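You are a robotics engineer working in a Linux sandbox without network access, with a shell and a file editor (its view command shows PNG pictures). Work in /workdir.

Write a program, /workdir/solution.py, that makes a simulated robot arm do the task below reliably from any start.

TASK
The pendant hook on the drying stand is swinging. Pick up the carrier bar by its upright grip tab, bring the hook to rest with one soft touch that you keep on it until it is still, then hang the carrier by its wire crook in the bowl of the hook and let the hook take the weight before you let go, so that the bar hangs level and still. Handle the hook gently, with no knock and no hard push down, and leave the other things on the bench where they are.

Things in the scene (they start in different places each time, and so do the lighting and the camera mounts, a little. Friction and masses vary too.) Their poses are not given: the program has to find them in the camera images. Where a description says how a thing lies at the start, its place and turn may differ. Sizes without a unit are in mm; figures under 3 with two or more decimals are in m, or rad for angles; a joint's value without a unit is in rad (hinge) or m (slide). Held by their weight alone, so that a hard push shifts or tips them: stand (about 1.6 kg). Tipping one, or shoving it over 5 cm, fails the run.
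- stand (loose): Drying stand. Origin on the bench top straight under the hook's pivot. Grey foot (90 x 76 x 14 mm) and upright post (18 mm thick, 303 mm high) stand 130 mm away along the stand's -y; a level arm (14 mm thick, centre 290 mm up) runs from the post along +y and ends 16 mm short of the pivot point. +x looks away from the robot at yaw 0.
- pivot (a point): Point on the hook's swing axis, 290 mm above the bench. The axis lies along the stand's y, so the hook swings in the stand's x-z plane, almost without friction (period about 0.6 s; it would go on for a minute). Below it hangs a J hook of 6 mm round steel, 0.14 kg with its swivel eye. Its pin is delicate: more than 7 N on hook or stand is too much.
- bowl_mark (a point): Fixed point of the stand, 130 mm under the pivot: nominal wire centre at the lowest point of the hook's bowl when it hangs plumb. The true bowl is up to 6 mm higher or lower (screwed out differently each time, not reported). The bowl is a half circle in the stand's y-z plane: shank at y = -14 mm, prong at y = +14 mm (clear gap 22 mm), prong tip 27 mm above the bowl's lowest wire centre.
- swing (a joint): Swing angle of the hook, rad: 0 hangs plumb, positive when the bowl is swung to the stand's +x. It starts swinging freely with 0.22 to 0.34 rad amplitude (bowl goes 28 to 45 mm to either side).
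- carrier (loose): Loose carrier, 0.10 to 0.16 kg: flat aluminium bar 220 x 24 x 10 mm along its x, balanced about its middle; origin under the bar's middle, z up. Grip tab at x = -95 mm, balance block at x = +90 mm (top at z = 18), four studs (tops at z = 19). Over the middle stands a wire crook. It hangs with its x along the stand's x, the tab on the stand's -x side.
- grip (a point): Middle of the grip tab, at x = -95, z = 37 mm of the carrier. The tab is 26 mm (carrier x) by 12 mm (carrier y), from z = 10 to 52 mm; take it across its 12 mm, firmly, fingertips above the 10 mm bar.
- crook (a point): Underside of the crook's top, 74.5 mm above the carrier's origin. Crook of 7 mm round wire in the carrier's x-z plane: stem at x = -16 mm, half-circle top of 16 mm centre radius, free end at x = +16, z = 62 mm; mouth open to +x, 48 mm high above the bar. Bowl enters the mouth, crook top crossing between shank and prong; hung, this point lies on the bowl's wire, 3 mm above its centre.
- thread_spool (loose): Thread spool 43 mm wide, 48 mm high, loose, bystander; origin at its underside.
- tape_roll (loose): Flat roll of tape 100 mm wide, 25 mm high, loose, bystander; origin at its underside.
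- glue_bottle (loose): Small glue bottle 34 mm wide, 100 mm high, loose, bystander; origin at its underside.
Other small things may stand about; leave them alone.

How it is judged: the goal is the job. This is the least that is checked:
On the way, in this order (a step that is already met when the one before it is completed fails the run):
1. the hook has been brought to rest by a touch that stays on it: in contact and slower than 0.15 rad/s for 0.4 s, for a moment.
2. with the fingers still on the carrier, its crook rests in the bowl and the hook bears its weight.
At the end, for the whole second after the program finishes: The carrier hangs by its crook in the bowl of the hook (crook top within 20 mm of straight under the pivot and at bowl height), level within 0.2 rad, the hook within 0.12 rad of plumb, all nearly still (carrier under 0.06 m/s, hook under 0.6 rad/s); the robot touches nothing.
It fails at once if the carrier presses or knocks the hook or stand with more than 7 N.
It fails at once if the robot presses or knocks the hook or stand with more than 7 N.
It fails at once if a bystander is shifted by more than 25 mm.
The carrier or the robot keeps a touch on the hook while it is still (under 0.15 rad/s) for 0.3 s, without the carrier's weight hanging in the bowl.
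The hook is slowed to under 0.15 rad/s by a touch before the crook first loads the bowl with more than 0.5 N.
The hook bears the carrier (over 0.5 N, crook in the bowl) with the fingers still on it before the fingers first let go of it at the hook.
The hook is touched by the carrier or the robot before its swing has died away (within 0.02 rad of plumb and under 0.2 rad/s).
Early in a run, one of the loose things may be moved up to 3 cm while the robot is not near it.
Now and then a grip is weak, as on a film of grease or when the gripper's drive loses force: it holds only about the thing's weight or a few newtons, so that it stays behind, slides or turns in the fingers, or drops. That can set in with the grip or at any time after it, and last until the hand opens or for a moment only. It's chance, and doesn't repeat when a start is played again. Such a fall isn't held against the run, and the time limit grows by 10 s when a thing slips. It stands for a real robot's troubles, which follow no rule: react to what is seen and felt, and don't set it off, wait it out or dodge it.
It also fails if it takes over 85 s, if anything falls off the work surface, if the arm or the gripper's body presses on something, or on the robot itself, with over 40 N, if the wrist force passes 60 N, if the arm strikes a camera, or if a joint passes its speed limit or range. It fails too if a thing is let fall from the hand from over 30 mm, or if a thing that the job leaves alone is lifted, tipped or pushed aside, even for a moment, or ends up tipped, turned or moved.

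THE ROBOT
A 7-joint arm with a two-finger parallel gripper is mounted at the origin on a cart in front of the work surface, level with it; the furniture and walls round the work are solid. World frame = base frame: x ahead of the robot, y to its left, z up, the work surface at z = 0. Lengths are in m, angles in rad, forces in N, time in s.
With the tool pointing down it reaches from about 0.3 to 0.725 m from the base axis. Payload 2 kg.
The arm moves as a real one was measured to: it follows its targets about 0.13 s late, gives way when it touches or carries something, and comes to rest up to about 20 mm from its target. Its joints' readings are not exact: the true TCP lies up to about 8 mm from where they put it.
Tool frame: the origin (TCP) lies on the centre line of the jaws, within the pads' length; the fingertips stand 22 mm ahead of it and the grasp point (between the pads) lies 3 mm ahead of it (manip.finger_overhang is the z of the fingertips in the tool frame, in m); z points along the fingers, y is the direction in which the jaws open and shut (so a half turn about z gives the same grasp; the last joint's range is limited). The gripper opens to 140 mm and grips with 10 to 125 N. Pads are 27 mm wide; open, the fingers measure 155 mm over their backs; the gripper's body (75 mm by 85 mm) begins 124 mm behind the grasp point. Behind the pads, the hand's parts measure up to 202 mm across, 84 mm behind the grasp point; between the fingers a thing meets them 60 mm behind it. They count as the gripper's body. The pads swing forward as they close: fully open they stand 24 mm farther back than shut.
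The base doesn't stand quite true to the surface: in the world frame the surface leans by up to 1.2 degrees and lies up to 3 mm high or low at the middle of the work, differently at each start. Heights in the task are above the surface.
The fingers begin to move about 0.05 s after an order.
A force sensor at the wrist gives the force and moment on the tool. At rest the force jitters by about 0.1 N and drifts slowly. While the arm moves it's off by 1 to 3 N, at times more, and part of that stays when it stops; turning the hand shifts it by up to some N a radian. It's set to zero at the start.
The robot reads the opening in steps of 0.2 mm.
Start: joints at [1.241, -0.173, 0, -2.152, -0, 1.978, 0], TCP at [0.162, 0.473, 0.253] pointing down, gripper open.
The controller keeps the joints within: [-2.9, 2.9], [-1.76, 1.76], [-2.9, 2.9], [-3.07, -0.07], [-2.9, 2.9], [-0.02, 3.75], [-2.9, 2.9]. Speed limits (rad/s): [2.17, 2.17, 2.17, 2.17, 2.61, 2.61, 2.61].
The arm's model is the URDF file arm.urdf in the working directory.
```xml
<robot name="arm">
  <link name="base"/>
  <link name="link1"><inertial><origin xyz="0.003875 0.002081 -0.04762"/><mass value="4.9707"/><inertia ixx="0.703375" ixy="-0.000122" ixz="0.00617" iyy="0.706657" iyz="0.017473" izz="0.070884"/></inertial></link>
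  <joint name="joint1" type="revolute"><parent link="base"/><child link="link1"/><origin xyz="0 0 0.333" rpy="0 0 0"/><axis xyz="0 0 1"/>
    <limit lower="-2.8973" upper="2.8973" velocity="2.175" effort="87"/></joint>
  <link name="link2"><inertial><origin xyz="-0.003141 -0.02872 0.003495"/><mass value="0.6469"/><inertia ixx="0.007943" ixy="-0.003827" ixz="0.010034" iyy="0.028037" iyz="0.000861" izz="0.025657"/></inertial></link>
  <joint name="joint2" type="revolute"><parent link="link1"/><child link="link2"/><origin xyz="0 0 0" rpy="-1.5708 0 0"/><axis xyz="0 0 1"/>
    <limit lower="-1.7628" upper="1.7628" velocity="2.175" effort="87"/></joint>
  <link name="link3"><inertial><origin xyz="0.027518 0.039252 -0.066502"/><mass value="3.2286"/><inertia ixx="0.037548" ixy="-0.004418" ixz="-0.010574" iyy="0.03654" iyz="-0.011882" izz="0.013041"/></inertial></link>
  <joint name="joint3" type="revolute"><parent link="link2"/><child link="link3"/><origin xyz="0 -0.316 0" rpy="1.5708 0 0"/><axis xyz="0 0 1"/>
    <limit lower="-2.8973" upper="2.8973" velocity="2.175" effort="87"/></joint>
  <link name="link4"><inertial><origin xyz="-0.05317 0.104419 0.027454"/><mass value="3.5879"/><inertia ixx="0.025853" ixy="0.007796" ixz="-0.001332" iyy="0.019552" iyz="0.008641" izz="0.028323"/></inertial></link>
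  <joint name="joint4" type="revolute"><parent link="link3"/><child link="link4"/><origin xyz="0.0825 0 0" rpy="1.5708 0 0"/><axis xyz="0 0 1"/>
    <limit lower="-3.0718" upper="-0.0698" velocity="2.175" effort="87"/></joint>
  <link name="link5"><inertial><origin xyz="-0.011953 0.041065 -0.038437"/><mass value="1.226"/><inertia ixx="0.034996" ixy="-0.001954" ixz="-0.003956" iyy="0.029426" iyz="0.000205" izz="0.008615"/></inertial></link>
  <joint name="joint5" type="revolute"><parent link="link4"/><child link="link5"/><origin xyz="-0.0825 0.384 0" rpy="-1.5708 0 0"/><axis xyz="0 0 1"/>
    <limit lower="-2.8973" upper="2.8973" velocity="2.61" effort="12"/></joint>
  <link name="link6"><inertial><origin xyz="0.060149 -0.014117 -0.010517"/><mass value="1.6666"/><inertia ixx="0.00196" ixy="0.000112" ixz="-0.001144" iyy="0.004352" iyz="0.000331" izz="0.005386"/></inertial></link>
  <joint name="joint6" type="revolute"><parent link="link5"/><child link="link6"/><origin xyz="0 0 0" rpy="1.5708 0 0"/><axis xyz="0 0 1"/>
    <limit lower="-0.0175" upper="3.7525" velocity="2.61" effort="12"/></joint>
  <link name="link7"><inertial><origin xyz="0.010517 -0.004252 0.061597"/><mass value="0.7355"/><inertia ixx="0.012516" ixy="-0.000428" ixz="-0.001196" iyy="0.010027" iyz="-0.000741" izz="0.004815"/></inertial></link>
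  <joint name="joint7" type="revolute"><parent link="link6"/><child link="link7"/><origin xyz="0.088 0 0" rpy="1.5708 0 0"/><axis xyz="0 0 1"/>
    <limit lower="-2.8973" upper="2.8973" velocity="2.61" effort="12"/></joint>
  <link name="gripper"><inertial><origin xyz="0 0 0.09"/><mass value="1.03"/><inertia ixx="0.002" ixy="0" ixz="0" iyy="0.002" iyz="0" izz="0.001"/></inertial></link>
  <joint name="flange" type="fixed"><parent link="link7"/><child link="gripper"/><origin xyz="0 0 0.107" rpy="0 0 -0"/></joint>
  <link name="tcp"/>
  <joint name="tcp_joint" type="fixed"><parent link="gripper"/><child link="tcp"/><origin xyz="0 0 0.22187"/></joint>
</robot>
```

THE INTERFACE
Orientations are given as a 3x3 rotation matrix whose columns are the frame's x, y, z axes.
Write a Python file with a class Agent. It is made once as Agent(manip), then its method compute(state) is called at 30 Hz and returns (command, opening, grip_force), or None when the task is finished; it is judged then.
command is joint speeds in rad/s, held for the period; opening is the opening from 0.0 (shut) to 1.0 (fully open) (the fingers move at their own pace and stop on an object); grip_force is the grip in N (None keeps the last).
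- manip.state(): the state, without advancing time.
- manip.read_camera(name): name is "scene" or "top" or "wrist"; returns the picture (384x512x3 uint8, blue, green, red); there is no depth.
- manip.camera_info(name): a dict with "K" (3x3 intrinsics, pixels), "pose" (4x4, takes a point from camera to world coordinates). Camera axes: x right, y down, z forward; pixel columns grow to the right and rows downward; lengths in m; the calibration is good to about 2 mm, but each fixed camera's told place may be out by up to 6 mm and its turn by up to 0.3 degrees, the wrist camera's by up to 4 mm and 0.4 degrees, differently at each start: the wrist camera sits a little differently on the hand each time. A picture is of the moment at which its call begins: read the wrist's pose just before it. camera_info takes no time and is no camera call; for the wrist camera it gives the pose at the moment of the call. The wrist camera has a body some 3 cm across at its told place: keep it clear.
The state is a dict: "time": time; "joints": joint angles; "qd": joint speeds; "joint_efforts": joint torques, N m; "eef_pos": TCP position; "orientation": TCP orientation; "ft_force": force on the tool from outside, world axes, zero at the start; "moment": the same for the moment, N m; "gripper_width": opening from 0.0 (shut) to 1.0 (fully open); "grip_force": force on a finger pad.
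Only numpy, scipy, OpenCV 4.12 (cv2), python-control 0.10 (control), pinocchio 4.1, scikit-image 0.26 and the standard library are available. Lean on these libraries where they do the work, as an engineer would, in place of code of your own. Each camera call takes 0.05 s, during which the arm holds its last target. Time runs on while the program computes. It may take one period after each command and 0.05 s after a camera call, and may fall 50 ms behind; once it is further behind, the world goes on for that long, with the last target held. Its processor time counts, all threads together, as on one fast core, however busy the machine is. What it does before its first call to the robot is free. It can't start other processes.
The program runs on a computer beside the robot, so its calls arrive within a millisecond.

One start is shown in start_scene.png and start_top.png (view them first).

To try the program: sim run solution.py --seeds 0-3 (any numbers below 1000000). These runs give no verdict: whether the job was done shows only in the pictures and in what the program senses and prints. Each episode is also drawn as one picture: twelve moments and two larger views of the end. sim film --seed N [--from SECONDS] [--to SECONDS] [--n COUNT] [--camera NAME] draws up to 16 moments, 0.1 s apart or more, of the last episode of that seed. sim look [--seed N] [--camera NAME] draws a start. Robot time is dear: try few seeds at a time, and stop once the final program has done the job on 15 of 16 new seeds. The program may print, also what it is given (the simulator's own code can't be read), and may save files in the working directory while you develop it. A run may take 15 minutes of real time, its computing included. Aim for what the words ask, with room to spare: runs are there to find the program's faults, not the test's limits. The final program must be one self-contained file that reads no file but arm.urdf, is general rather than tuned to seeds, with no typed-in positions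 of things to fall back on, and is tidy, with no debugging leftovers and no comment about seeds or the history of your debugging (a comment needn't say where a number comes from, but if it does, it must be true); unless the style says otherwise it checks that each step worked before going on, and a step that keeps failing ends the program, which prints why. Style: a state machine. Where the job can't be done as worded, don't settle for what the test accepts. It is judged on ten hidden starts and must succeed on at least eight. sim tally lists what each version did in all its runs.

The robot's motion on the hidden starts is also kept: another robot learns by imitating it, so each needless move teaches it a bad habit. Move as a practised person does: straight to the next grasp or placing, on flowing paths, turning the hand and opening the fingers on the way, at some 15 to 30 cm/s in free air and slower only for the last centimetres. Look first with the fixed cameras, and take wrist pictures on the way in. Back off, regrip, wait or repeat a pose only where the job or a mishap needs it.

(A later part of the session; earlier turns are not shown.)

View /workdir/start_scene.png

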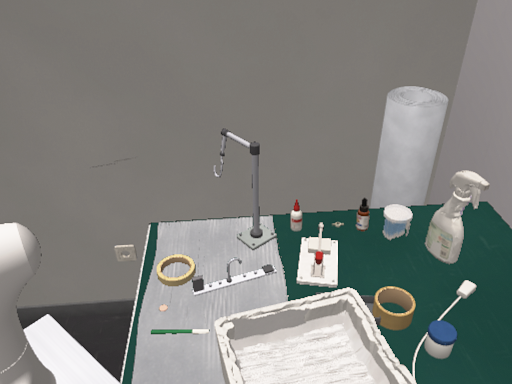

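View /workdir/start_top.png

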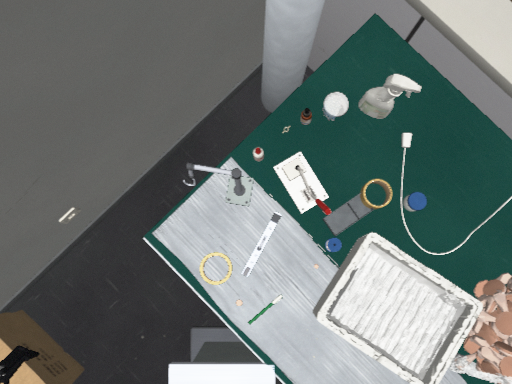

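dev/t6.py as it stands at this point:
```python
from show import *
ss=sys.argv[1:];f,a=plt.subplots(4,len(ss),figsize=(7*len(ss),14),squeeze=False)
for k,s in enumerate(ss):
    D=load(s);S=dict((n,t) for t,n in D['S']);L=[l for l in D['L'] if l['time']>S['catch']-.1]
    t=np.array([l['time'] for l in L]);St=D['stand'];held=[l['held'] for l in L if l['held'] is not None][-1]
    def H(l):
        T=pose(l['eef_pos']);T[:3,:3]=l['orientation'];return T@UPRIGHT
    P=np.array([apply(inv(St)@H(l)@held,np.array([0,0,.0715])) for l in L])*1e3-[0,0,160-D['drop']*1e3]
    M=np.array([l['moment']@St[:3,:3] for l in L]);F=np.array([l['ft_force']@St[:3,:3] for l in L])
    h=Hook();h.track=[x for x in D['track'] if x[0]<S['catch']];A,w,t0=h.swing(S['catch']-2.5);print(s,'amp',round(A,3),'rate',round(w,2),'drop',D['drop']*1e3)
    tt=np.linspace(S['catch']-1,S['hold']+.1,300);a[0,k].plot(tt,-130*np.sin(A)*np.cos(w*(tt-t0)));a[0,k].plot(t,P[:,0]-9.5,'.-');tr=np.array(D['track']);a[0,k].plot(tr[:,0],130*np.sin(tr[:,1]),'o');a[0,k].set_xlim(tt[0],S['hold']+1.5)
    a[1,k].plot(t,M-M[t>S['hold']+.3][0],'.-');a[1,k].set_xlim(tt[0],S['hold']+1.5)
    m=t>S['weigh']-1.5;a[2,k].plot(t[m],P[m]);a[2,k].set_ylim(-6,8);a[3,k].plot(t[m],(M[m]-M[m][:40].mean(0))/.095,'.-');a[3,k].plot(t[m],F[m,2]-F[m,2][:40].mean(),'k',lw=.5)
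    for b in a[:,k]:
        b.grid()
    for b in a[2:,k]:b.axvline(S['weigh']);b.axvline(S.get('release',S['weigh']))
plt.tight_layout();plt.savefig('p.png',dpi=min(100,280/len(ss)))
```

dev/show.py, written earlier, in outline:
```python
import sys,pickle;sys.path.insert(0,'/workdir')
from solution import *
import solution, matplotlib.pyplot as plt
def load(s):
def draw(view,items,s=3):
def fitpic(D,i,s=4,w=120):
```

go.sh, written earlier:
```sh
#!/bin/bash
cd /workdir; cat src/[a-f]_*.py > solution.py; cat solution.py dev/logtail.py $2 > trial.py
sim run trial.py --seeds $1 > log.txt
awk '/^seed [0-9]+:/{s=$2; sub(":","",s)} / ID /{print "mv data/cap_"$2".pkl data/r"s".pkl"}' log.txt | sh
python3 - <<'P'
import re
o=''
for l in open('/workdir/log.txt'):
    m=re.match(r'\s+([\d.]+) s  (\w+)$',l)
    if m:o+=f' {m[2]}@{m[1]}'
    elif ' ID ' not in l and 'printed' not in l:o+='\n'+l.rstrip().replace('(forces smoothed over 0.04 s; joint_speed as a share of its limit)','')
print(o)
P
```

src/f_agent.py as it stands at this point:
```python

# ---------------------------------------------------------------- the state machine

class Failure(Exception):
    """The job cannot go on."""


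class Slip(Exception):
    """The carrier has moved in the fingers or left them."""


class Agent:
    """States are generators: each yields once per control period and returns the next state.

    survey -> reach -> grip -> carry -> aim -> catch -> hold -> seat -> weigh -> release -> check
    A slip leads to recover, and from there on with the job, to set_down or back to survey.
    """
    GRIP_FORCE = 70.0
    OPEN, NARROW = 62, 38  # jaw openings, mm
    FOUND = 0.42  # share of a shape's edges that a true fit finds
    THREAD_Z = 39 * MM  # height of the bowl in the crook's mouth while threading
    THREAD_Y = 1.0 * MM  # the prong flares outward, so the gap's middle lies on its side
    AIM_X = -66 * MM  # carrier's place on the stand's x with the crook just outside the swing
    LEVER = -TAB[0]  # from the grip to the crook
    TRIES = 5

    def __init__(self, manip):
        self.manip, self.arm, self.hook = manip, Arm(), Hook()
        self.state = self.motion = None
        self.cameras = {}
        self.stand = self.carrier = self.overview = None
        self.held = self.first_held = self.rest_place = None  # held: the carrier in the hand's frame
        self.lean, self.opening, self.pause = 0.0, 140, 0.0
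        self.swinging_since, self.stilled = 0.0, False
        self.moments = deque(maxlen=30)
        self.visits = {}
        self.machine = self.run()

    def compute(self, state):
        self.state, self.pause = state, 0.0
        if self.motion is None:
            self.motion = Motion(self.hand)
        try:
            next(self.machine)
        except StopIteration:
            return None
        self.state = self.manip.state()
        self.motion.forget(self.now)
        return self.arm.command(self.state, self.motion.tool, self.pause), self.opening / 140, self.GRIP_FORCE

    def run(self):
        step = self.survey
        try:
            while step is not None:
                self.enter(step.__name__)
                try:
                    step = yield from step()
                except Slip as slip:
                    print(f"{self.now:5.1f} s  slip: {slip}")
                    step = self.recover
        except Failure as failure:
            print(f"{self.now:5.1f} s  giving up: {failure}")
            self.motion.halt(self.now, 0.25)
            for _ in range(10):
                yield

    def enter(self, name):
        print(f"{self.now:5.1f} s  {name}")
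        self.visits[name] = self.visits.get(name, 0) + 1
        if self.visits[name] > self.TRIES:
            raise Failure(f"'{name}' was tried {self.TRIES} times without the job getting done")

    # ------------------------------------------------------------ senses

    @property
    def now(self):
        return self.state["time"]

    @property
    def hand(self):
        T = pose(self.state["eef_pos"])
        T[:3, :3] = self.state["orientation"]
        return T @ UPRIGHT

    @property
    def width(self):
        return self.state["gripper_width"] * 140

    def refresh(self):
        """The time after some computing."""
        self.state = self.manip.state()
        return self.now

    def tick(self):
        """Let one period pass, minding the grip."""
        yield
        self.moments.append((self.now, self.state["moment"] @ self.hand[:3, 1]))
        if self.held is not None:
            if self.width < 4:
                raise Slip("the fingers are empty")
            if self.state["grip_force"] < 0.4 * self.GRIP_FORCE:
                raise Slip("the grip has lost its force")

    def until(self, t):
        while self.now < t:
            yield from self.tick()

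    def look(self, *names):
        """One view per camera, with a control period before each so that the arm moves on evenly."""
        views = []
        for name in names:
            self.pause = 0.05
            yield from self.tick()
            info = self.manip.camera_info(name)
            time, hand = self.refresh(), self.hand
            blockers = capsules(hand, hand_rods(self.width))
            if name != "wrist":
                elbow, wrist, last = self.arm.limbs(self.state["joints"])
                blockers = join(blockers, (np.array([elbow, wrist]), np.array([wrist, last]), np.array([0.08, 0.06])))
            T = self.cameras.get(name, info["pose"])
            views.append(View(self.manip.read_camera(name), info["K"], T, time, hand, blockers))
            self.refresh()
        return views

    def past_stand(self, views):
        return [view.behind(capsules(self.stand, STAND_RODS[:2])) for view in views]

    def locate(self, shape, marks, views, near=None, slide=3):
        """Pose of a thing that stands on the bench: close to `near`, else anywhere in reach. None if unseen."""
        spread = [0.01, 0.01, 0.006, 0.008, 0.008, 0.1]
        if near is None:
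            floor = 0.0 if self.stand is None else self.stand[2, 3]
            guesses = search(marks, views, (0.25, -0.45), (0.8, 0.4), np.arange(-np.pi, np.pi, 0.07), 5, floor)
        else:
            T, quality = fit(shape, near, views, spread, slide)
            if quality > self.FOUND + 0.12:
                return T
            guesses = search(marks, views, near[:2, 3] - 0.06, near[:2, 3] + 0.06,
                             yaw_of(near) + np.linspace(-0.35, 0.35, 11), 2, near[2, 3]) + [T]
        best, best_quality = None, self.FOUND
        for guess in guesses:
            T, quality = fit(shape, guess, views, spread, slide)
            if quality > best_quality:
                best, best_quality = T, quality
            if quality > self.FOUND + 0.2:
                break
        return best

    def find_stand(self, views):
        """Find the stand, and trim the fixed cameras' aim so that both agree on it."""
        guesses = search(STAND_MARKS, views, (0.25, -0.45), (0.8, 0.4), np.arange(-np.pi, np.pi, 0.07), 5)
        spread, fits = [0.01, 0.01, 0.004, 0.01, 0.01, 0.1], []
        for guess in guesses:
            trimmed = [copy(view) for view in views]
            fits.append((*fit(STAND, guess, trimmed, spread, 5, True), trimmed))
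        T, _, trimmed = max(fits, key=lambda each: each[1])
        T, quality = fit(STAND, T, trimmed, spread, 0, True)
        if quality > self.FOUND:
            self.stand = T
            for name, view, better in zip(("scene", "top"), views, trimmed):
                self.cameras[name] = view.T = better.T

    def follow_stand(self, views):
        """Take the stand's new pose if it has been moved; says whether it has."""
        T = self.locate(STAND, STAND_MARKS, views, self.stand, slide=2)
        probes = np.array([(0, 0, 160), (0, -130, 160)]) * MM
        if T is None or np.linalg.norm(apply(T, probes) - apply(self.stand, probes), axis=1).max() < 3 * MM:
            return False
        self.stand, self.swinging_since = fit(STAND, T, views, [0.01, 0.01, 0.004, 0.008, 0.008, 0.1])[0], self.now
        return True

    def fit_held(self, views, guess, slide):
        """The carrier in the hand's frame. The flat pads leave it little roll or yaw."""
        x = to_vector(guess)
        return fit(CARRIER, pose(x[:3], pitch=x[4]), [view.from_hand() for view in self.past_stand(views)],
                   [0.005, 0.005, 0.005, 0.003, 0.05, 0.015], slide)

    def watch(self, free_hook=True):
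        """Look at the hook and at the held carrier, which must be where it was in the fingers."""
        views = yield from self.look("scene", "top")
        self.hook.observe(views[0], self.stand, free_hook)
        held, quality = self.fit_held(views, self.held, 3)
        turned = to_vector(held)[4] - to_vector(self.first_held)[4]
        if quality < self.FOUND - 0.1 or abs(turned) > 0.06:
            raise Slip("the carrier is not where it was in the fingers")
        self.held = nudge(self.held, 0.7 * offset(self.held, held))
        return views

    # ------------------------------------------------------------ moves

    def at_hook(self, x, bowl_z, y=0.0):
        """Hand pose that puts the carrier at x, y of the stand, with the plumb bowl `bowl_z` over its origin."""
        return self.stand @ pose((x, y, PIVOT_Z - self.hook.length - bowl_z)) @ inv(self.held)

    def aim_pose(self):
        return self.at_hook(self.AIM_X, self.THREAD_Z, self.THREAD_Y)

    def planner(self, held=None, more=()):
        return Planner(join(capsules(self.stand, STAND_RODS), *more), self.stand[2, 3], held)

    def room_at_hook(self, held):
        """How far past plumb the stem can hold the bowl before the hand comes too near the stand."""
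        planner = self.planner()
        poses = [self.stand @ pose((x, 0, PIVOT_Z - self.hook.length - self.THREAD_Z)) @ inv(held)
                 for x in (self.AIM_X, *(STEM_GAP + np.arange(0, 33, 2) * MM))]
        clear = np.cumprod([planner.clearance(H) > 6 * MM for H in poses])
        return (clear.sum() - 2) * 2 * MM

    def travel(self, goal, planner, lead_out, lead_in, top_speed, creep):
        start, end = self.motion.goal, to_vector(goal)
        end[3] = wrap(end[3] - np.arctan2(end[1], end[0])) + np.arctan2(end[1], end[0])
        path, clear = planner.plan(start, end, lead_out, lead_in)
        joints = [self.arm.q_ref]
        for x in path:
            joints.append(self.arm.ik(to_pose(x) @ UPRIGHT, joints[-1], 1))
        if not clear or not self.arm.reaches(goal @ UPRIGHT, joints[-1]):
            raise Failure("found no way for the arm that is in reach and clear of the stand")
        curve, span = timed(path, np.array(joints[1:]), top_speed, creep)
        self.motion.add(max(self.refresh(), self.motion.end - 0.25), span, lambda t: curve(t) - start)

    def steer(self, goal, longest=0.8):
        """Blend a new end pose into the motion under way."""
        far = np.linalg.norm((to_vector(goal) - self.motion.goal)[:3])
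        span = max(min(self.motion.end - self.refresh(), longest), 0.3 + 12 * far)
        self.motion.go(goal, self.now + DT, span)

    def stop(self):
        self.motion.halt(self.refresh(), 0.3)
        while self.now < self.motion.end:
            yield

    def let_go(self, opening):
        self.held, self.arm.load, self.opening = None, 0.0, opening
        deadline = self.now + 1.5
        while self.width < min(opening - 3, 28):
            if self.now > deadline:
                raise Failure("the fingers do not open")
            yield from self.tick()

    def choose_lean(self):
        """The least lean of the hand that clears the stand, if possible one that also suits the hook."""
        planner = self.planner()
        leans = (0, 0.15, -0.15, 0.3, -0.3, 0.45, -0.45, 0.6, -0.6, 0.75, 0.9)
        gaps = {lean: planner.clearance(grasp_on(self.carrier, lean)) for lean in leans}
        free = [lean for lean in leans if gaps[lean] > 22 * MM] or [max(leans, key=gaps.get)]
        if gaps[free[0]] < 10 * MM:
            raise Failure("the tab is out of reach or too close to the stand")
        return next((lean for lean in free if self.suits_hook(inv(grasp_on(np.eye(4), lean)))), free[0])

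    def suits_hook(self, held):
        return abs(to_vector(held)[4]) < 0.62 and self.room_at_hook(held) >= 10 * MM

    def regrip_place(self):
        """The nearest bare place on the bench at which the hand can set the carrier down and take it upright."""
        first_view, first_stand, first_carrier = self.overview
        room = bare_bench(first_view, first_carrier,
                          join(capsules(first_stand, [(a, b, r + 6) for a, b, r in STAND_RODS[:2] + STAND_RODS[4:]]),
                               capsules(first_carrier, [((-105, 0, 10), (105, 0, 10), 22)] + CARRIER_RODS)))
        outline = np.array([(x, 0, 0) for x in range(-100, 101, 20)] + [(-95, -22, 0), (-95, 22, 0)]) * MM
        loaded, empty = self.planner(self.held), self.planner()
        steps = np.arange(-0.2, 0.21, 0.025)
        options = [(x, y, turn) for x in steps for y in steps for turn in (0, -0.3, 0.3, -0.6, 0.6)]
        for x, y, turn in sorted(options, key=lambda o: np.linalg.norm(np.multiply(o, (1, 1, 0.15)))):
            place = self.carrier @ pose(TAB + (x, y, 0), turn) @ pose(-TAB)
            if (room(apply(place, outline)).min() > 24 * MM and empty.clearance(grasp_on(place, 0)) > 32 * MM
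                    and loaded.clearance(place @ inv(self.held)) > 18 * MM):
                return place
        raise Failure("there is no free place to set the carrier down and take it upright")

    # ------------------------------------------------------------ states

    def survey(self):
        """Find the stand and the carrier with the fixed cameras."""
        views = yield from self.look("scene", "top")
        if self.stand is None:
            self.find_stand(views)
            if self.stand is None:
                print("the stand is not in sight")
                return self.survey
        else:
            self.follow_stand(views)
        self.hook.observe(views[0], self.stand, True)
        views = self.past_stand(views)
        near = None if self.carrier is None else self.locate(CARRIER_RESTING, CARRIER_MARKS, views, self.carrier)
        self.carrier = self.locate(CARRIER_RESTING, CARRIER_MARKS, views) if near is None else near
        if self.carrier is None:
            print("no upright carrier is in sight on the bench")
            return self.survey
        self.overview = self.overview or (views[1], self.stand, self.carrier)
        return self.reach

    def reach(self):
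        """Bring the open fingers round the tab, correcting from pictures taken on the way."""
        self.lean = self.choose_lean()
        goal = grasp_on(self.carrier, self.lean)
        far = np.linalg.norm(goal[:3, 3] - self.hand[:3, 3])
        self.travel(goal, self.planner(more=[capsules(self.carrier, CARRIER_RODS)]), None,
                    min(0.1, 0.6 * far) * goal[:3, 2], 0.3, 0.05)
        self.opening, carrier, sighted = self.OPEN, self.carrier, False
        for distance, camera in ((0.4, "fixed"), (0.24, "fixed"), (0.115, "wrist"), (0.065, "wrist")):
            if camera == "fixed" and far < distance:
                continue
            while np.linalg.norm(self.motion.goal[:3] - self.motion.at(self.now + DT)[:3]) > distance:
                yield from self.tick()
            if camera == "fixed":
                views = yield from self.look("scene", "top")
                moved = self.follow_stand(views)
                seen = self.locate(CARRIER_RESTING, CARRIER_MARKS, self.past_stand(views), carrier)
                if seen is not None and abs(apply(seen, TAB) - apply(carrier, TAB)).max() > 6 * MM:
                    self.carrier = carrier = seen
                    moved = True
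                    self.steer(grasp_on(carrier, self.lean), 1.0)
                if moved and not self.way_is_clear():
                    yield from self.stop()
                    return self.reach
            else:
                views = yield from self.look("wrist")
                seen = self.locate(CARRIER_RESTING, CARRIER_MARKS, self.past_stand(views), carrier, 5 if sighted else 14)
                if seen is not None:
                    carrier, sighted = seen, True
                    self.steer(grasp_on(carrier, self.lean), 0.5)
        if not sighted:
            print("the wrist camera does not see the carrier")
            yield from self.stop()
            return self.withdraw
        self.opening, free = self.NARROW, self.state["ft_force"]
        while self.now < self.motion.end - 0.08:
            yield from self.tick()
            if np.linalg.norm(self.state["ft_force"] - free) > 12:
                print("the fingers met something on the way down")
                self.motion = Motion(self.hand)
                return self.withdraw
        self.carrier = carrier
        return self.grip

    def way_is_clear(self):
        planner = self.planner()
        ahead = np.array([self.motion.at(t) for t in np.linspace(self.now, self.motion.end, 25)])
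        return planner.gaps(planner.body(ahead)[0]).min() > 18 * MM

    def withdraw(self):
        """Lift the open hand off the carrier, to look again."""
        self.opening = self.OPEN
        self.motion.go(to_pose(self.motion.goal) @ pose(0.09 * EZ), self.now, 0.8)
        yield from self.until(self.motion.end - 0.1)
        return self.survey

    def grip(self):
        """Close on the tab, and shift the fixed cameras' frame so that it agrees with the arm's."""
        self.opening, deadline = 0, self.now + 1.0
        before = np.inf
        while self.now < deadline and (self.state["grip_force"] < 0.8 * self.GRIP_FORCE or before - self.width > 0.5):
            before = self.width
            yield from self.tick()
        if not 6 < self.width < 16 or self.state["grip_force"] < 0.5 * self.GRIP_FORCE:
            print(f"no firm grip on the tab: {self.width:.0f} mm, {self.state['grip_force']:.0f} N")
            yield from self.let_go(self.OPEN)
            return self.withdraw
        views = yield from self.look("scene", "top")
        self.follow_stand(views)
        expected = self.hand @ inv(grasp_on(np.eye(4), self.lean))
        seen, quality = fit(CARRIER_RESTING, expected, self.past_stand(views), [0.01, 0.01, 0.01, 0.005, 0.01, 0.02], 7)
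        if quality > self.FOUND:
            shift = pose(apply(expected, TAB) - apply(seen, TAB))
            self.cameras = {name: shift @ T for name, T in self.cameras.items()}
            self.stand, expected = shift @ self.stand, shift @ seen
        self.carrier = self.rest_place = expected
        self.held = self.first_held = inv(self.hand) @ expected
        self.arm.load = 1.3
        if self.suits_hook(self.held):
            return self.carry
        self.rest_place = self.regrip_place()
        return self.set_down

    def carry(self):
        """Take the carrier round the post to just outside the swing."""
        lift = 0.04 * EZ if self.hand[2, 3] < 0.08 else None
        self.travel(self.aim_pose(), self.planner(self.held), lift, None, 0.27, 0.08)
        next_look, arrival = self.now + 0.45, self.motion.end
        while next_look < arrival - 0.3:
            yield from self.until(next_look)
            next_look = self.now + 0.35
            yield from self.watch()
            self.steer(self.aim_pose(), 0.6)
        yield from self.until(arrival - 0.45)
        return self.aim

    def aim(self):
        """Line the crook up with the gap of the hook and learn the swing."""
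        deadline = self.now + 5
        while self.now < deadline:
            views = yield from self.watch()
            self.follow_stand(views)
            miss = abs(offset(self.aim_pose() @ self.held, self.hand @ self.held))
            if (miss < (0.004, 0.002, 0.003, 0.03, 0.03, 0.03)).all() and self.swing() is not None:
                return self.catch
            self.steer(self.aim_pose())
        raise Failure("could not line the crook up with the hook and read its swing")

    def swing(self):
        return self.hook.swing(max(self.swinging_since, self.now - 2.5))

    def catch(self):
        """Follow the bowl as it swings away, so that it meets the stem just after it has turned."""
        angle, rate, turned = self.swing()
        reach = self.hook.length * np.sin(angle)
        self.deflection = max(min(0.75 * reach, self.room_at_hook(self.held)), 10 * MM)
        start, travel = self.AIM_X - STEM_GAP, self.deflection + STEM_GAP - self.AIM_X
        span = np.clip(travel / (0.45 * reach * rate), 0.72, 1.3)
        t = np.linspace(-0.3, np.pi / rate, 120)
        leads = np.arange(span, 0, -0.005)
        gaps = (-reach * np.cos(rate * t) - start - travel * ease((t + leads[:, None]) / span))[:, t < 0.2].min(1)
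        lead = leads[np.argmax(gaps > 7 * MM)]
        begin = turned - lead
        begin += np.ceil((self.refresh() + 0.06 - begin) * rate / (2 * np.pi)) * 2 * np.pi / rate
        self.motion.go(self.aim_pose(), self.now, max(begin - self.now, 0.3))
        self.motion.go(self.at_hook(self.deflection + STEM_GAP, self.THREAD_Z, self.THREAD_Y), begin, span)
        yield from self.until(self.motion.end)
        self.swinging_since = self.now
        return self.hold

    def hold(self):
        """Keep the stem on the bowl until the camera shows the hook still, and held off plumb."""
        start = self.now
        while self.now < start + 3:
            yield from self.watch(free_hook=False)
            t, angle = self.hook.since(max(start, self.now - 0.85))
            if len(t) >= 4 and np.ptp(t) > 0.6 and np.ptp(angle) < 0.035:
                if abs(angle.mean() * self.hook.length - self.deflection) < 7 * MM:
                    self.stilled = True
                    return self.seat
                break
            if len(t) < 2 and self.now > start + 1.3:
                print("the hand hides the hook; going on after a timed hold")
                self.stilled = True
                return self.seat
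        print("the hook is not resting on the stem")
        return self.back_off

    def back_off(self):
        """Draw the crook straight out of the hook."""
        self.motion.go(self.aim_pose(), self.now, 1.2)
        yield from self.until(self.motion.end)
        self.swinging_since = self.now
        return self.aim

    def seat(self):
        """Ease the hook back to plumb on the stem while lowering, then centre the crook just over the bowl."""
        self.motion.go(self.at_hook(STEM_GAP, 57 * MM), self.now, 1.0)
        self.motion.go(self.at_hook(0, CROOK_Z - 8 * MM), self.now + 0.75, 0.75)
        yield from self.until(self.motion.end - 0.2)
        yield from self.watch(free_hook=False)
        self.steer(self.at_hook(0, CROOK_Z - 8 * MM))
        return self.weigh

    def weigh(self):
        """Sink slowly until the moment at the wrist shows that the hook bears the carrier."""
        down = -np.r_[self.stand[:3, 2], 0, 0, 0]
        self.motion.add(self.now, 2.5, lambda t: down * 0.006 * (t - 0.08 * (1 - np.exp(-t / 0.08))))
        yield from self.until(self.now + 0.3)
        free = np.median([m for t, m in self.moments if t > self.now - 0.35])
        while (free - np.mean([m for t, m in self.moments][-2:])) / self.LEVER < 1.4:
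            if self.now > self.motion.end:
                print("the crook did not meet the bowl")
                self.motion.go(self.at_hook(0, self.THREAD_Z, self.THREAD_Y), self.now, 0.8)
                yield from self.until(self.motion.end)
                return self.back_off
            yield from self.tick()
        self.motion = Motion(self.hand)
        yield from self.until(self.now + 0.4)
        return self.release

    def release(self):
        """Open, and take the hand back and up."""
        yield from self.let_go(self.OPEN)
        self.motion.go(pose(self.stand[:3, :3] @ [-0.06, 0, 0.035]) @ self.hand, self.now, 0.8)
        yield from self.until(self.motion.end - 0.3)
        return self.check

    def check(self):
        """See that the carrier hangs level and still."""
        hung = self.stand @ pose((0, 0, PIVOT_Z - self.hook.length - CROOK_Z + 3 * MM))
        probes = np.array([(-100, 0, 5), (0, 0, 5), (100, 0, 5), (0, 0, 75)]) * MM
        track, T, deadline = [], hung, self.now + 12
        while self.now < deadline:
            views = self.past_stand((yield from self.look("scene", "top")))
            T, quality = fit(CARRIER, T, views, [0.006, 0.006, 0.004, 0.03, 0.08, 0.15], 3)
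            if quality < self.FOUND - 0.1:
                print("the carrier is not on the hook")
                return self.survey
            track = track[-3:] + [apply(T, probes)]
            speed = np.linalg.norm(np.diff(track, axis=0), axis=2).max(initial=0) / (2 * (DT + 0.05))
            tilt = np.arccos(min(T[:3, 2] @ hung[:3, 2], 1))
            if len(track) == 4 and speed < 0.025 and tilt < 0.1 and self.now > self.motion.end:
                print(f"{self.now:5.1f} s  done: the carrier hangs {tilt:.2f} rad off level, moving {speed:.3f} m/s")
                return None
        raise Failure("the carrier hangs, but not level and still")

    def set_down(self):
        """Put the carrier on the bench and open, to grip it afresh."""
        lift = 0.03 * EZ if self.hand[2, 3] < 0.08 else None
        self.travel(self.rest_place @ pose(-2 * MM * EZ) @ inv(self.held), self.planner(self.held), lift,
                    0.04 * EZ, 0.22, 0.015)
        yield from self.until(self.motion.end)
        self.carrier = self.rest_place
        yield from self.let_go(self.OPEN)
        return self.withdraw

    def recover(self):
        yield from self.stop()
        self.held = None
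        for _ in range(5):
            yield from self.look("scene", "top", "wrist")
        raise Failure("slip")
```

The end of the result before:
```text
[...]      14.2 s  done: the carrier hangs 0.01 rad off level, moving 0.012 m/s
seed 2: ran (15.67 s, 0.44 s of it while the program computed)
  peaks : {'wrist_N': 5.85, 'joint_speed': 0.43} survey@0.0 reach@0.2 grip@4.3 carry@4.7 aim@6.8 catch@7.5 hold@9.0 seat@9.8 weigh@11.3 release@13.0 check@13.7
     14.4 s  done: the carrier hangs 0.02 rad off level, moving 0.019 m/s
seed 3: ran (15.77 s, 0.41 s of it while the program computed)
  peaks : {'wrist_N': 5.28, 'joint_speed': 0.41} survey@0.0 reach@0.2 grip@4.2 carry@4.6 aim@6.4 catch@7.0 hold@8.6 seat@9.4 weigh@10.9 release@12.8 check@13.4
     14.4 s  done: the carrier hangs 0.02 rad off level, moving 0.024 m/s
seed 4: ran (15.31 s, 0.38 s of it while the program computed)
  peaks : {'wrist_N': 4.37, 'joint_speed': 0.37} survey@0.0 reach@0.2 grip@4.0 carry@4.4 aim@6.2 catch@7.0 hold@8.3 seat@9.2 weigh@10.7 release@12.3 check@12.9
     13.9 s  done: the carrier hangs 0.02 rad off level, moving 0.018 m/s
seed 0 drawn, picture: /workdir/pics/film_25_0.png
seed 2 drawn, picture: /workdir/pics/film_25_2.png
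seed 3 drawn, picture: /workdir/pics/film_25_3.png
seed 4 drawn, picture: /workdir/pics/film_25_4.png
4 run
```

```bash
cd /workdir; python3 dev/t6.py 0 2 3 4; cat > dev/t7.py <<'E'
from show import *
ims=[]
for s in sys.argv[1:]:
    D=load(s);S=dict((n,t) for t,n in D['S'])
    for i,(t,n,T0,T,q,vs) in enumerate(D['F']):
        if n=='CARRIER_RESTING':print(s,f'{t:.2f}',len(vs),apply(T,TAB)*1e3,to_vector(T)[3:]*1e3,round(q,2))
    i=[i for i,f in enumerate(D['F']) if f[1]=='CARRIER_RESTING'];ims+=fitpic(D,i[-2])+fitpic(D,i[-1],8,60)[:1]
    v=D['views'][round(D['F'][i[-1]][0],4)][1];c=v.project(apply(D['F'][i[-1]][3],TAB)).astype(int);ims[-1]=cv2.resize(v.image[c[1]-20:c[1]+20,c[0]-20:c[0]+20],None,fx=12,fy=12,interpolation=cv2.INTER_CUBIC)
sheet(ims)
E
python3 dev/t7.py 0 2 3 4
```

View /workdir/p.png

View /workdir/m.png

```text
0 amp 0.152 rate 10.44 drop -5.727443398905245
2 amp 0.184 rate 10.24 drop -2.887330869021826
3 amp 0.146 rate 10.08 drop 2.012173848479218
4 amp 0.153 rate 10.44 drop -4.529720701475473
0 0.03 2 [427.7 -65.8  41.2] [-145.6    3.6    5.9] 0.73
0 1.76 2 [427.7 -65.9  41.4] [-145.1    4.7    9.9] 0.74
0 2.36 2 [427.7 -65.9  41.4] [-145.1    4.8    9.7] 0.74
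0 2.92 1 [434.9 -64.5  39.3] [-142.8  -14.3    1.5] 0.64
0 3.21 1 [434.6 -64.9  37.5] [-138.   -24.     5.1] 0.69
0 4.26 2 [427.5 -65.7  41.2] [-142.6   -0.3    5.9] 0.76
2 0.03 2 [ 424.1 -132.5   32.2] [-564.6    7.4    6.9] 0.71
2 2.02 2 [ 424.7 -118.7   17. ] [-556.3   -4.3    0.5] 0.27
2 2.02 2 [ 433.3 -104.7   32.3] [-569.6    1.7    5.7] 0.74
2 2.59 2 [ 433.3 -105.2   32.6] [-566.9    5.    11.3] 0.76
2 3.19 1 [ 440.1 -113.4   35. ] [-578.7   -7.8    5. ] 0.63
2 3.48 1 [ 439.9 -113.9   32.6] [-572.7  -14.9   11.9] 0.64
2 4.53 2 [ 434.7 -103.1   31.7] [-578.4    0.7   12.8] 0.78
3 0.03 2 [ 414.1 -143.    27.9] [-578.    -8.2    1. ] 0.72
3 1.97 2 [ 414.  -143.1   27.8] [-577.9  -10.     2.3] 0.72
3 2.57 2 [ 414.  -143.    27.7] [-578.   -10.3    2.1] 0.72
3 3.13 1 [ 419.1 -149.3   29.7] [-583.4  -25.5    0.8] 0.6
3 3.42 1 [ 418.6 -149.4   27.8] [-581.7  -37.3    7.1] 0.65
3 4.47 2 [ 413.9 -142.7   27.6] [-583.3  -17.8    6.2] 0.74
4 0.03 2 [460.5 -66.2  40.3] [-634.3    4.3    0.1] 0.76
4 1.77 2 [460.5 -66.2  40.5] [-634.1    5.7    0.1] 0.76
4 2.40 2 [460.5 -66.2  40.5] [-634.2    5.8   -0.1] 0.76
4 2.97 1 [467.1 -71.8  37.9] [-629.9   -9.6   -4.8] 0.66
4 3.28 1 [466.6 -72.2  36.8] [-625.4  -10.3  -10.1] 0.7
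4 4.30 2 [460.3 -66.3  40.9] [-626.5    6.3   -9.6] 0.75
```

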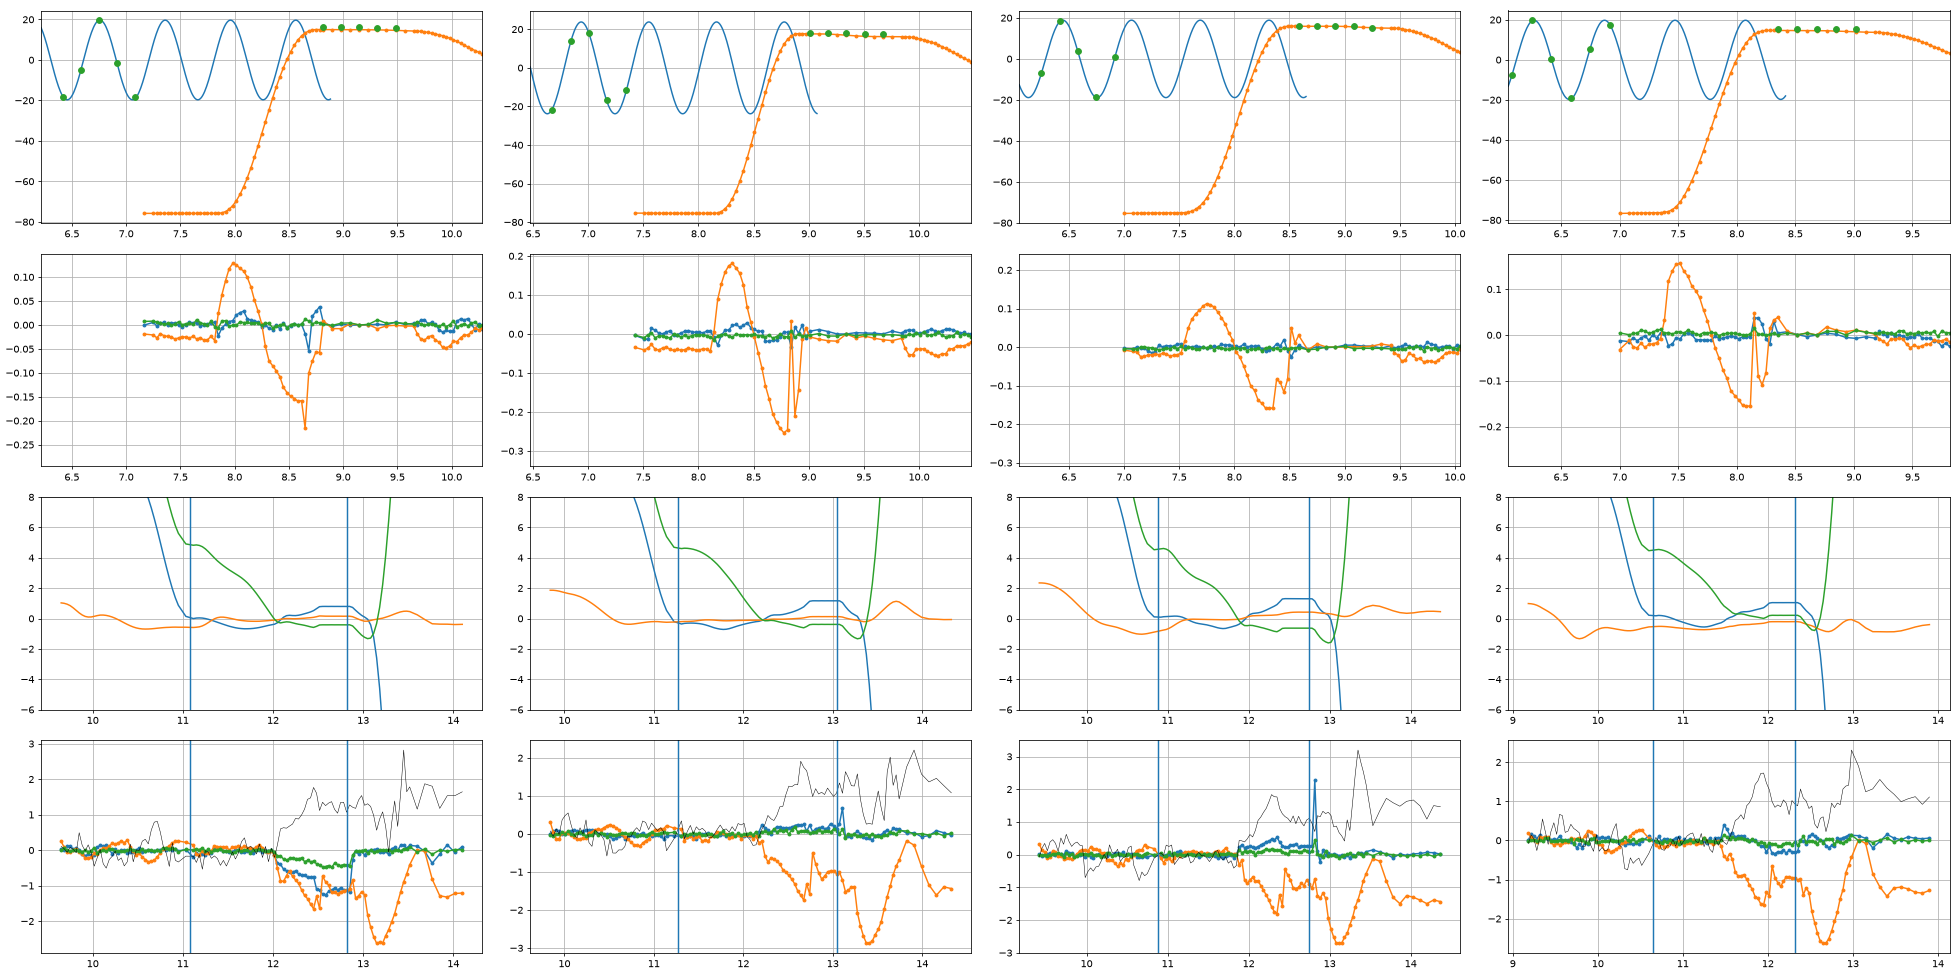

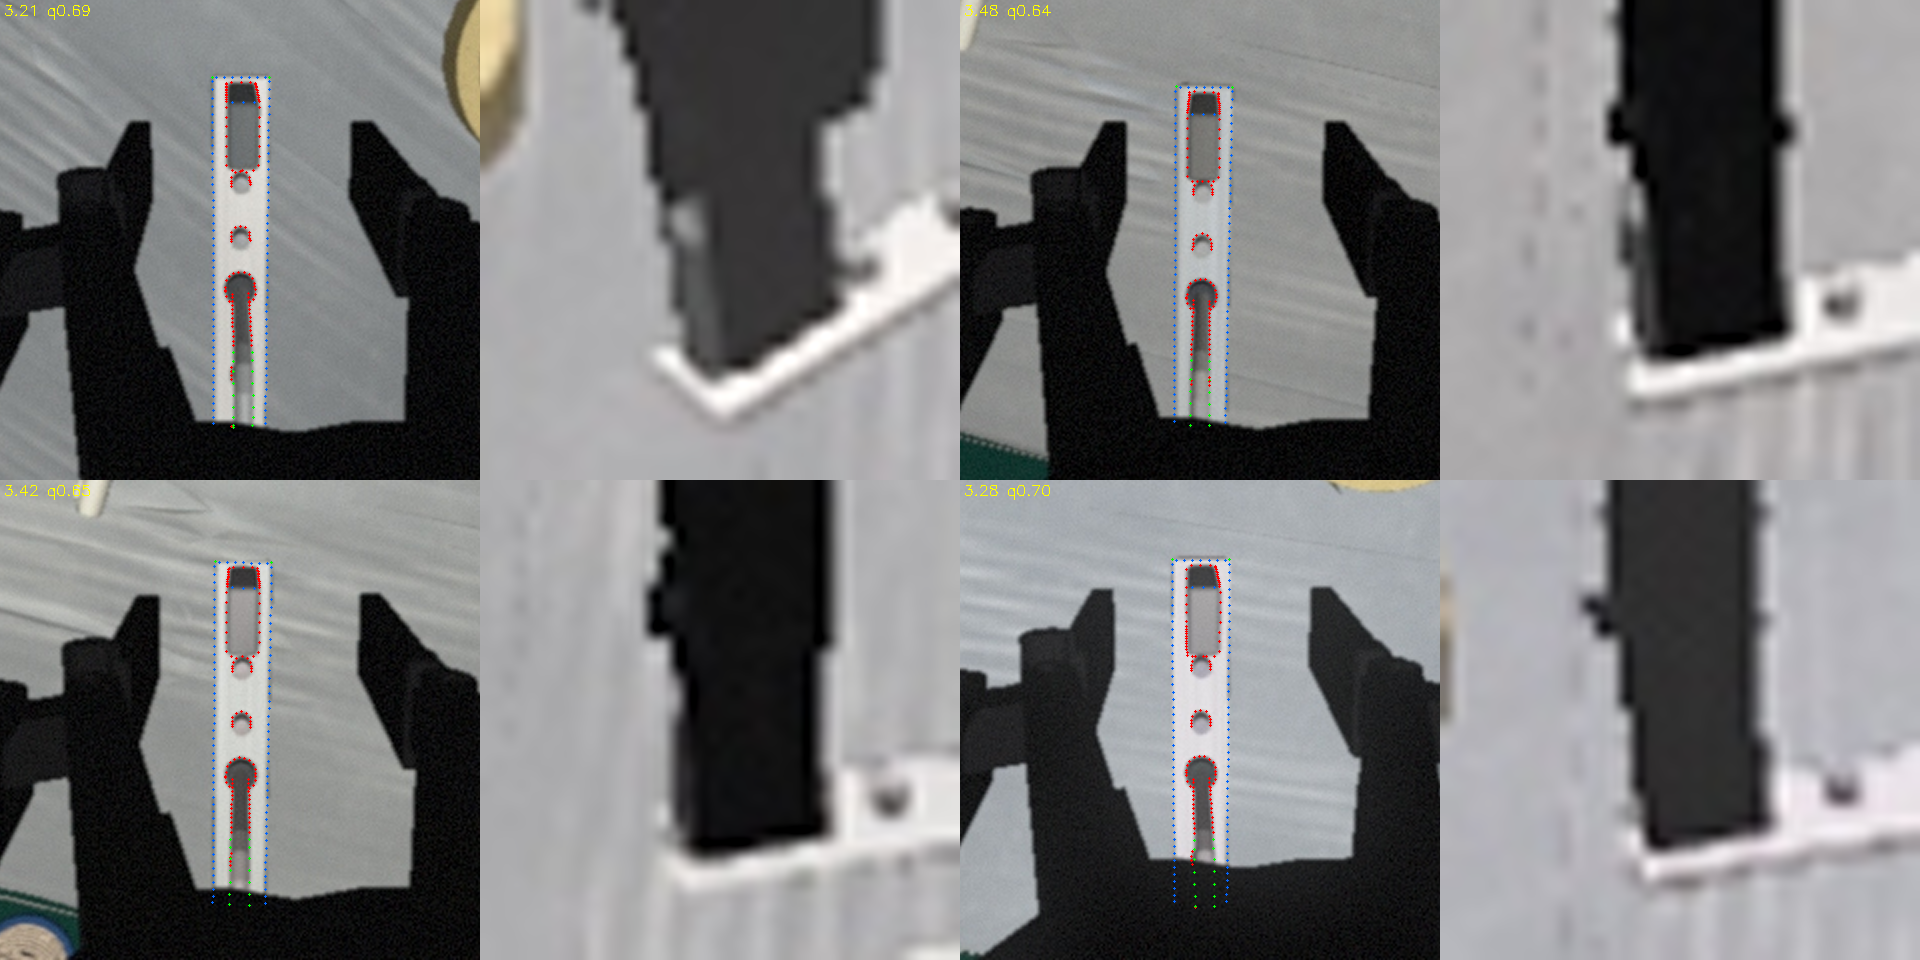

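```bash
cd /workdir; python3 - <<'E'
s=open('src/f_agent.py').read()
def rep(a,b,n=1):
    global s
    assert s.count(a)>=1,a
    s=s.replace(a,b)
rep('''        self.lean, self.opening, self.pause = 0.0, 140, 0.0
''','''        self.lean, self.opening, self.force = 0.0, 140, self.GRIP_FORCE
        self.pause, self.frozen = 0.0, False
        self.deflection = 0.0
''')
rep('''        self.state = self.manip.state()
        self.motion.forget(self.now)
        return self.arm.command(self.state, self.motion.tool, self.pause), self.opening / 140, self.GRIP_FORCE
''','''        self.motion.forget(self.refresh())
        speeds = np.zeros(7) if self.frozen else self.arm.command(self.state, self.motion.tool, self.pause)
        return speeds, self.opening / 140, self.force
''')
rep('''self.state["grip_force"] < 0.4 * self.GRIP_FORCE:
                raise''','''self.state["grip_force"] < 0.4 * self.force:
                raise''')
rep('''    def until(self, t):
        while self.now < t:
            yield from self.tick()

    def look(self, *names):
        """One view per camera, with a control period before each so that the arm moves on evenly."""
        views = []
        for name in names:
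            self.pause = 0.05
            yield from self.tick()
''','''    def until(self, t):
        while self.now < t:
            yield from self.tick()

    def look(self, *names):
        """One view per camera, with a control period before each so that the arm moves on evenly."""
        views = []
        for name in names:
            self.pause = 0.05
            yield from self.tick()
''')
rep('''                raise Slip("the grip has lost its force")
''','''                raise Slip("the grip has lost its force")
            if self.calm is not None and abs(self.moments[-1][1] - self.calm) > 0.13:
                self.stand_still()
                raise Slip("a jolt at the wrist")

    def recent_moment(self):
        return np.median([moment for t, moment in self.moments if t > self.now - 0.35])
''')
rep('''        self.deflection = 0.0
''','''        self.deflection = 0.0
        self.calm = None  # the wrist moment to be expected, while any jolt must stop the arm
''')
rep('''        self.visits[name] =''','''        self.calm = None
        self.visits[name] =''')
rep('''    def stop(self):
        self.motion.halt(self.refresh(), 0.3)
        while self.now < self.motion.end:
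            yield
''','''    def stop(self):
        self.motion.halt(self.refresh(), 0.3)
        yield from self.until(self.motion.end)

    def stand_still(self):
        """Stop at once, where the hand is now."""
        self.motion, self.frozen = Motion(self.hand), False
        self.arm.integral[:] = 0
''')
rep("self.motion = Motion(self.hand)\n                return self.withdraw","self.stand_still()\n                return self.withdraw")
rep('''        self.opening, deadline = 0, self.now + 1.0
''','''        self.opening, self.force, deadline = 0, self.GRIP_FORCE, self.now + 1.0
''')
rep('''        self.motion.go(self.aim_pose(), self.now, max(begin - self.now, 0.3))
''','''        self.motion.go(self.aim_pose(), self.now, max(begin - self.now, 0.3))
        while self.now < begin - 0.3:
            yield from self.watch()
''')
a=s.index('    def seat(');b=s.index('    def release(')
s=s[:a]+'''    def seat(self):
        """Ease the hook back to plumb on the stem while lowering, then centre the crook just over the bowl."""
        self.calm = self.recent_moment() - 0.025
        self.motion.go(self.at_hook(STEM_GAP, 57 * MM), self.now, 1.0)
        self.motion.go(self.at_hook(0, self.SEATED_Z - 4 * MM), self.now + 0.7, 0.75)
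        while self.now < self.motion.end - 0.45:
            yield from self.watch(free_hook=False)
        self.steer(self.at_hook(0, self.SEATED_Z - 4 * MM))
        yield from self.until(self.motion.end - 0.15)
        return self.weigh

    def weigh(self):
        """Sink slowly until the moment at the wrist shows that the hook bears the carrier."""
        down = -np.r_[self.stand[:3, 2], 0, 0, 0]
        self.motion.add(self.now, 1.9, lambda t: down * 0.007 * (t - 0.08 * (1 - np.exp(-t / 0.08))))
        yield from self.until(self.now + 0.4)
        free, load = self.recent_moment(), 0.0
        while load < self.BORNE and self.now < self.motion.end:
            yield from self.tick()
            load = (free - np.mean([moment for _, moment in self.moments][-2:])) / self.LEVER
        self.frozen = True
        yield from self.until(self.now + 0.15)
        views = yield from self.look("scene", "top")
        self.held, quality = self.fit_held(views, self.held, 3)
        load = (free - self.recent_moment()) / self.LEVER
        if quality > self.FOUND - 0.1 and self.seated():
            print(f"{self.now:5.1f} s  the crook rests in the bowl, which takes {load:.1f} N off the hand")
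            return self.release
        self.stand_still()
        raise Slip("the crook is not in the bowl")

    def crook(self):
        """Where the held crook is on the stand, from its place when hung."""
        return apply(inv(self.stand) @ self.hand @ self.held, self.SEATED_Z * EZ) - (PIVOT_Z - self.hook.length) * EZ

    def seated(self):
        return (abs(self.crook()) < (0.015, 0.006, 0.0045)).all()

'''+s[b:]
rep('''        yield from self.let_go(self.OPEN)
        self.motion.go(pose(self.stand''','''        yield from self.let_go(self.OPEN)
        self.stand_still()
        self.motion.go(pose(self.stand''')
rep("PIVOT_Z - self.hook.length - CROOK_Z + 3 * MM))","PIVOT_Z - self.hook.length - self.SEATED_Z))")
rep('''    LEVER =''','''    SEATED_Z = CROOK_Z - 3 * MM  # height of the bowl's wire centre in the crook when hung
    BORNE = 1.25  # N on the hook at which the sinking stops; the arm's give adds a little more
    LEVER =''')
a=s.index('    def set_down(')
s=s[:a]+'''    def set_down(self):
        """Put the carrier on the bench and open, to grip it afresh. A drooping one levels in a loosened grip."""
        held, self.held = self.held, None
        goal = grasp_on(self.rest_place, self.lean)
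        goal[:3, 3] = (self.rest_place @ inv(held))[:3, 3] - 2 * MM * EZ
        droop = max(goal[2, 3] - apply(goal @ held, 0.11 * EX)[2] - 0.04, 0)
        above = self.hand[:3, 3] - goal[:3, 3]
        if np.linalg.norm(above[:2]) < 0.015:
            self.motion.go(goal, self.now, 0.4 + 8 * abs(above[2]))
        else:
            self.travel(goal, self.planner(held), 0.03 * EZ if above[2] < 0.04 else None, (0.04 + droop) * EZ, 0.24, 0.02)
        while self.hand[2, 3] > goal[2, 3] + droop + 0.01 or self.now < self.motion.end - 1.2:
            yield from self.tick()
            if self.now > self.motion.end:
                break
        self.force, free = (self.GRIP_FORCE if droop < 0.01 else 20.0), self.state["ft_force"][2]
        while self.now < self.motion.end and self.state["ft_force"][2] < free + 10:
            yield from self.tick()
        self.stand_still()
        self.carrier = self.rest_place
        yield from self.let_go(self.OPEN)
        return self.withdraw

    def recover(self):
        """Stop, see how the carrier now sits in the fingers, and go on from there."""
        held, self.held = self.held, None
        yield from self.stop()
        before = None
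        for _ in range(6):
            views = yield from self.look("scene", "top")
            if self.width < 4:
                return (yield from self.after_drop())
            held, quality = self.refind_held(views, held)
            if quality > self.FOUND and before is not None and abs(offset(before, held)[4]) < 0.02:
                break
            before = held if quality > self.FOUND else None
        self.held, self.first_held = held, held
        turned = to_vector(held)[4] - self.lean
        firm = quality > self.FOUND and self.state["grip_force"] > 0.7 * self.force
        print(f"{self.now:5.1f} s  the carrier has turned {turned:.2f} rad in the fingers")
        x, y, z = self.crook()
        if x > -0.055 and abs(y) < 0.015 and abs(z - 0.025) < 0.06:
            if self.seated() or (x > -0.012 and z > -0.004 and self.on_stem(views[0])):
                return self.level
            self.held = None
            self.motion.go(pose(self.stand[:3, 0] * (self.AIM_X - x)) @ self.hand, self.now, 1.0)
            yield from self.until(self.motion.end)
            self.held, self.swinging_since = held, self.now
        return self.carry if firm and abs(turned) < 0.2 and self.suits_hook(held) else self.set_down

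    def refind_held(self, views, held):
        """The carrier in the hand after it may have turned about the pads."""
        best = held, 0.0
        for turn in (0, 0.08, -0.08, 0.16, -0.16, *np.arange(0.24, 1.6, 0.08), -0.24, -0.32, -0.4):
            best = max(best, self.fit_held(views, pose(pitch=turn) @ held, 4), key=lambda each: each[1])
            if best[1] > self.FOUND + 0.16:
                break
        return best

    def on_stem(self, view):
        """Whether the bowl is inside the crook, and not pushed ahead of it."""
        self.hook.observe(view, self.stand, False)
        _, angle = self.hook.since(view.time)
        return len(angle) == 0 or self.hook.length * np.sin(angle[-1]) < self.crook()[0] + 12 * MM

    def level(self):
        """With the crook in the hook, turn the hand so that the carrier is level again."""
        hang = self.stilled or self.visits["level"] > 1
        if hang:
            goal = self.at_hook(0, self.SEATED_Z - 4 * MM)
        else:
            self.deflection = max(self.deflection, 10 * MM)
            goal = self.at_hook(self.deflection + STEM_GAP, self.THREAD_Z, self.THREAD_Y)
        if self.planner().clearance(goal) < 4 * MM:
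            goal[:3, :3] = self.hand[:3, :3]
        held, self.held = self.held, None
        self.motion.go(goal, self.now, 1.2)
        yield from self.until(self.motion.end)
        self.held, _ = self.refind_held((yield from self.look("scene", "top")), held)
        self.first_held = self.held
        return self.weigh if hang else self.hold

    def after_drop(self):
        """Open the empty hand and let the carrier come to rest before looking for it."""
        print(f"{self.now:5.1f} s  the carrier has left the fingers")
        yield from self.let_go(self.OPEN)
        yield from self.until(self.now + 0.3)
        self.carrier = None
        return self.withdraw if self.hand[2, 3] < 0.09 else self.survey
'''
open('src/f_agent.py','w').write(s)
E
sed -i 's/_CUT=25/_CUT=40/' dev/logtail.py; dev/go.sh 5-10
```

```text

seed 5: ran (15.64 s, 0.51 s of it while the program computed)
  peaks : {'wrist_N': 4.26, 'joint_speed': 0.38} survey@0.0 reach@0.2 grip@4.1 carry@4.5 aim@6.7 catch@7.3 hold@9.1 seat@9.9 weigh@11.2
     12.7 s  the crook rests in the bowl, which takes 1.6 N off the hand release@12.7 check@13.3
     14.3 s  done: the carrier hangs 0.02 rad off level, moving 0.016 m/s
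seed 6: ran (14.53 s, 0.63 s of it while the program computed)
  peaks : {'wrist_N': 5.22, 'joint_speed': 0.35} survey@0.0 reach@0.2 grip@4.1 carry@4.5 aim@6.0 catch@6.7 hold@8.3 seat@9.1 weigh@10.5
     11.8 s  the crook rests in the bowl, which takes 1.5 N off the hand release@11.8 check@12.5
     13.2 s  done: the carrier hangs 0.00 rad off level, moving 0.014 m/s
seed 7: ran (16.83 s, 0.77 s of it while the program computed)
  peaks : {'wrist_N': 5.53, 'joint_speed': 0.42} survey@0.0 reach@0.2
    the wrist camera does not see the carrier withdraw@3.9 survey@4.6 reach@4.7 grip@6.2 carry@6.6 aim@8.8 catch@9.4 hold@10.6 seat@11.4 weigh@12.8
     14.1 s  the crook rests in the bowl, which takes 1.6 N off the hand release@14.1 check@14.8
     15.5 s  done: the carrier hangs 0.01 rad off level, moving 0.010 m/s
seed 8: ran (15.15 s, 0.55 s of it while the program computed)
  peaks : {'wrist_N': 3.66, 'joint_speed': 0.43} survey@0.0 reach@0.2 grip@4.2 carry@4.6 aim@6.8 catch@7.4 hold@8.9 seat@9.8 weigh@11.1
     12.4 s  the crook rests in the bowl, which takes 1.5 N off the hand release@12.4 check@13.1
     13.8 s  done: the carrier hangs 0.02 rad off level, moving 0.018 m/s
seed 9: ran (14.83 s, 0.43 s of it while the program computed)
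  peaks : {'wrist_N': 5.09, 'joint_speed': 0.41} survey@0.0 reach@0.2 grip@4.0 carry@4.4 aim@6.6 catch@7.2 hold@8.4 seat@9.2 weigh@10.6
     11.8 s  the crook rests in the bowl, which takes 1.6 N off the hand release@11.8 check@12.5
     13.5 s  done: the carrier hangs 0.04 rad off level, moving 0.021 m/s
seed 10: ran (14.67 s, 0.78 s of it while the program computed)
  peaks : {'wrist_N': 4.43, 'joint_speed': 0.36} survey@0.0 reach@0.2 grip@4.3 carry@4.7 aim@6.5 catch@7.0 hold@8.5 seat@9.3 weigh@10.6
     12.0 s  the crook rests in the bowl, which takes 1.7 N off the hand release@12.0 check@12.6
     13.3 s  done: the carrier hangs 0.01 rad off level, moving 0.019 m/s
seed 5 drawn, picture: /workdir/pics/film_31_5.png
seed 6 drawn, picture: /workdir/pics/film_31_6.png
seed 7 drawn, picture: /workdir/pics/film_31_7.png
seed 8 drawn, picture: /workdir/pics/film_31_8.png
seed 9 drawn, picture: /workdir/pics/film_31_9.png
seed 10 drawn, picture: /workdir/pics/film_31_10.png
6 run
```

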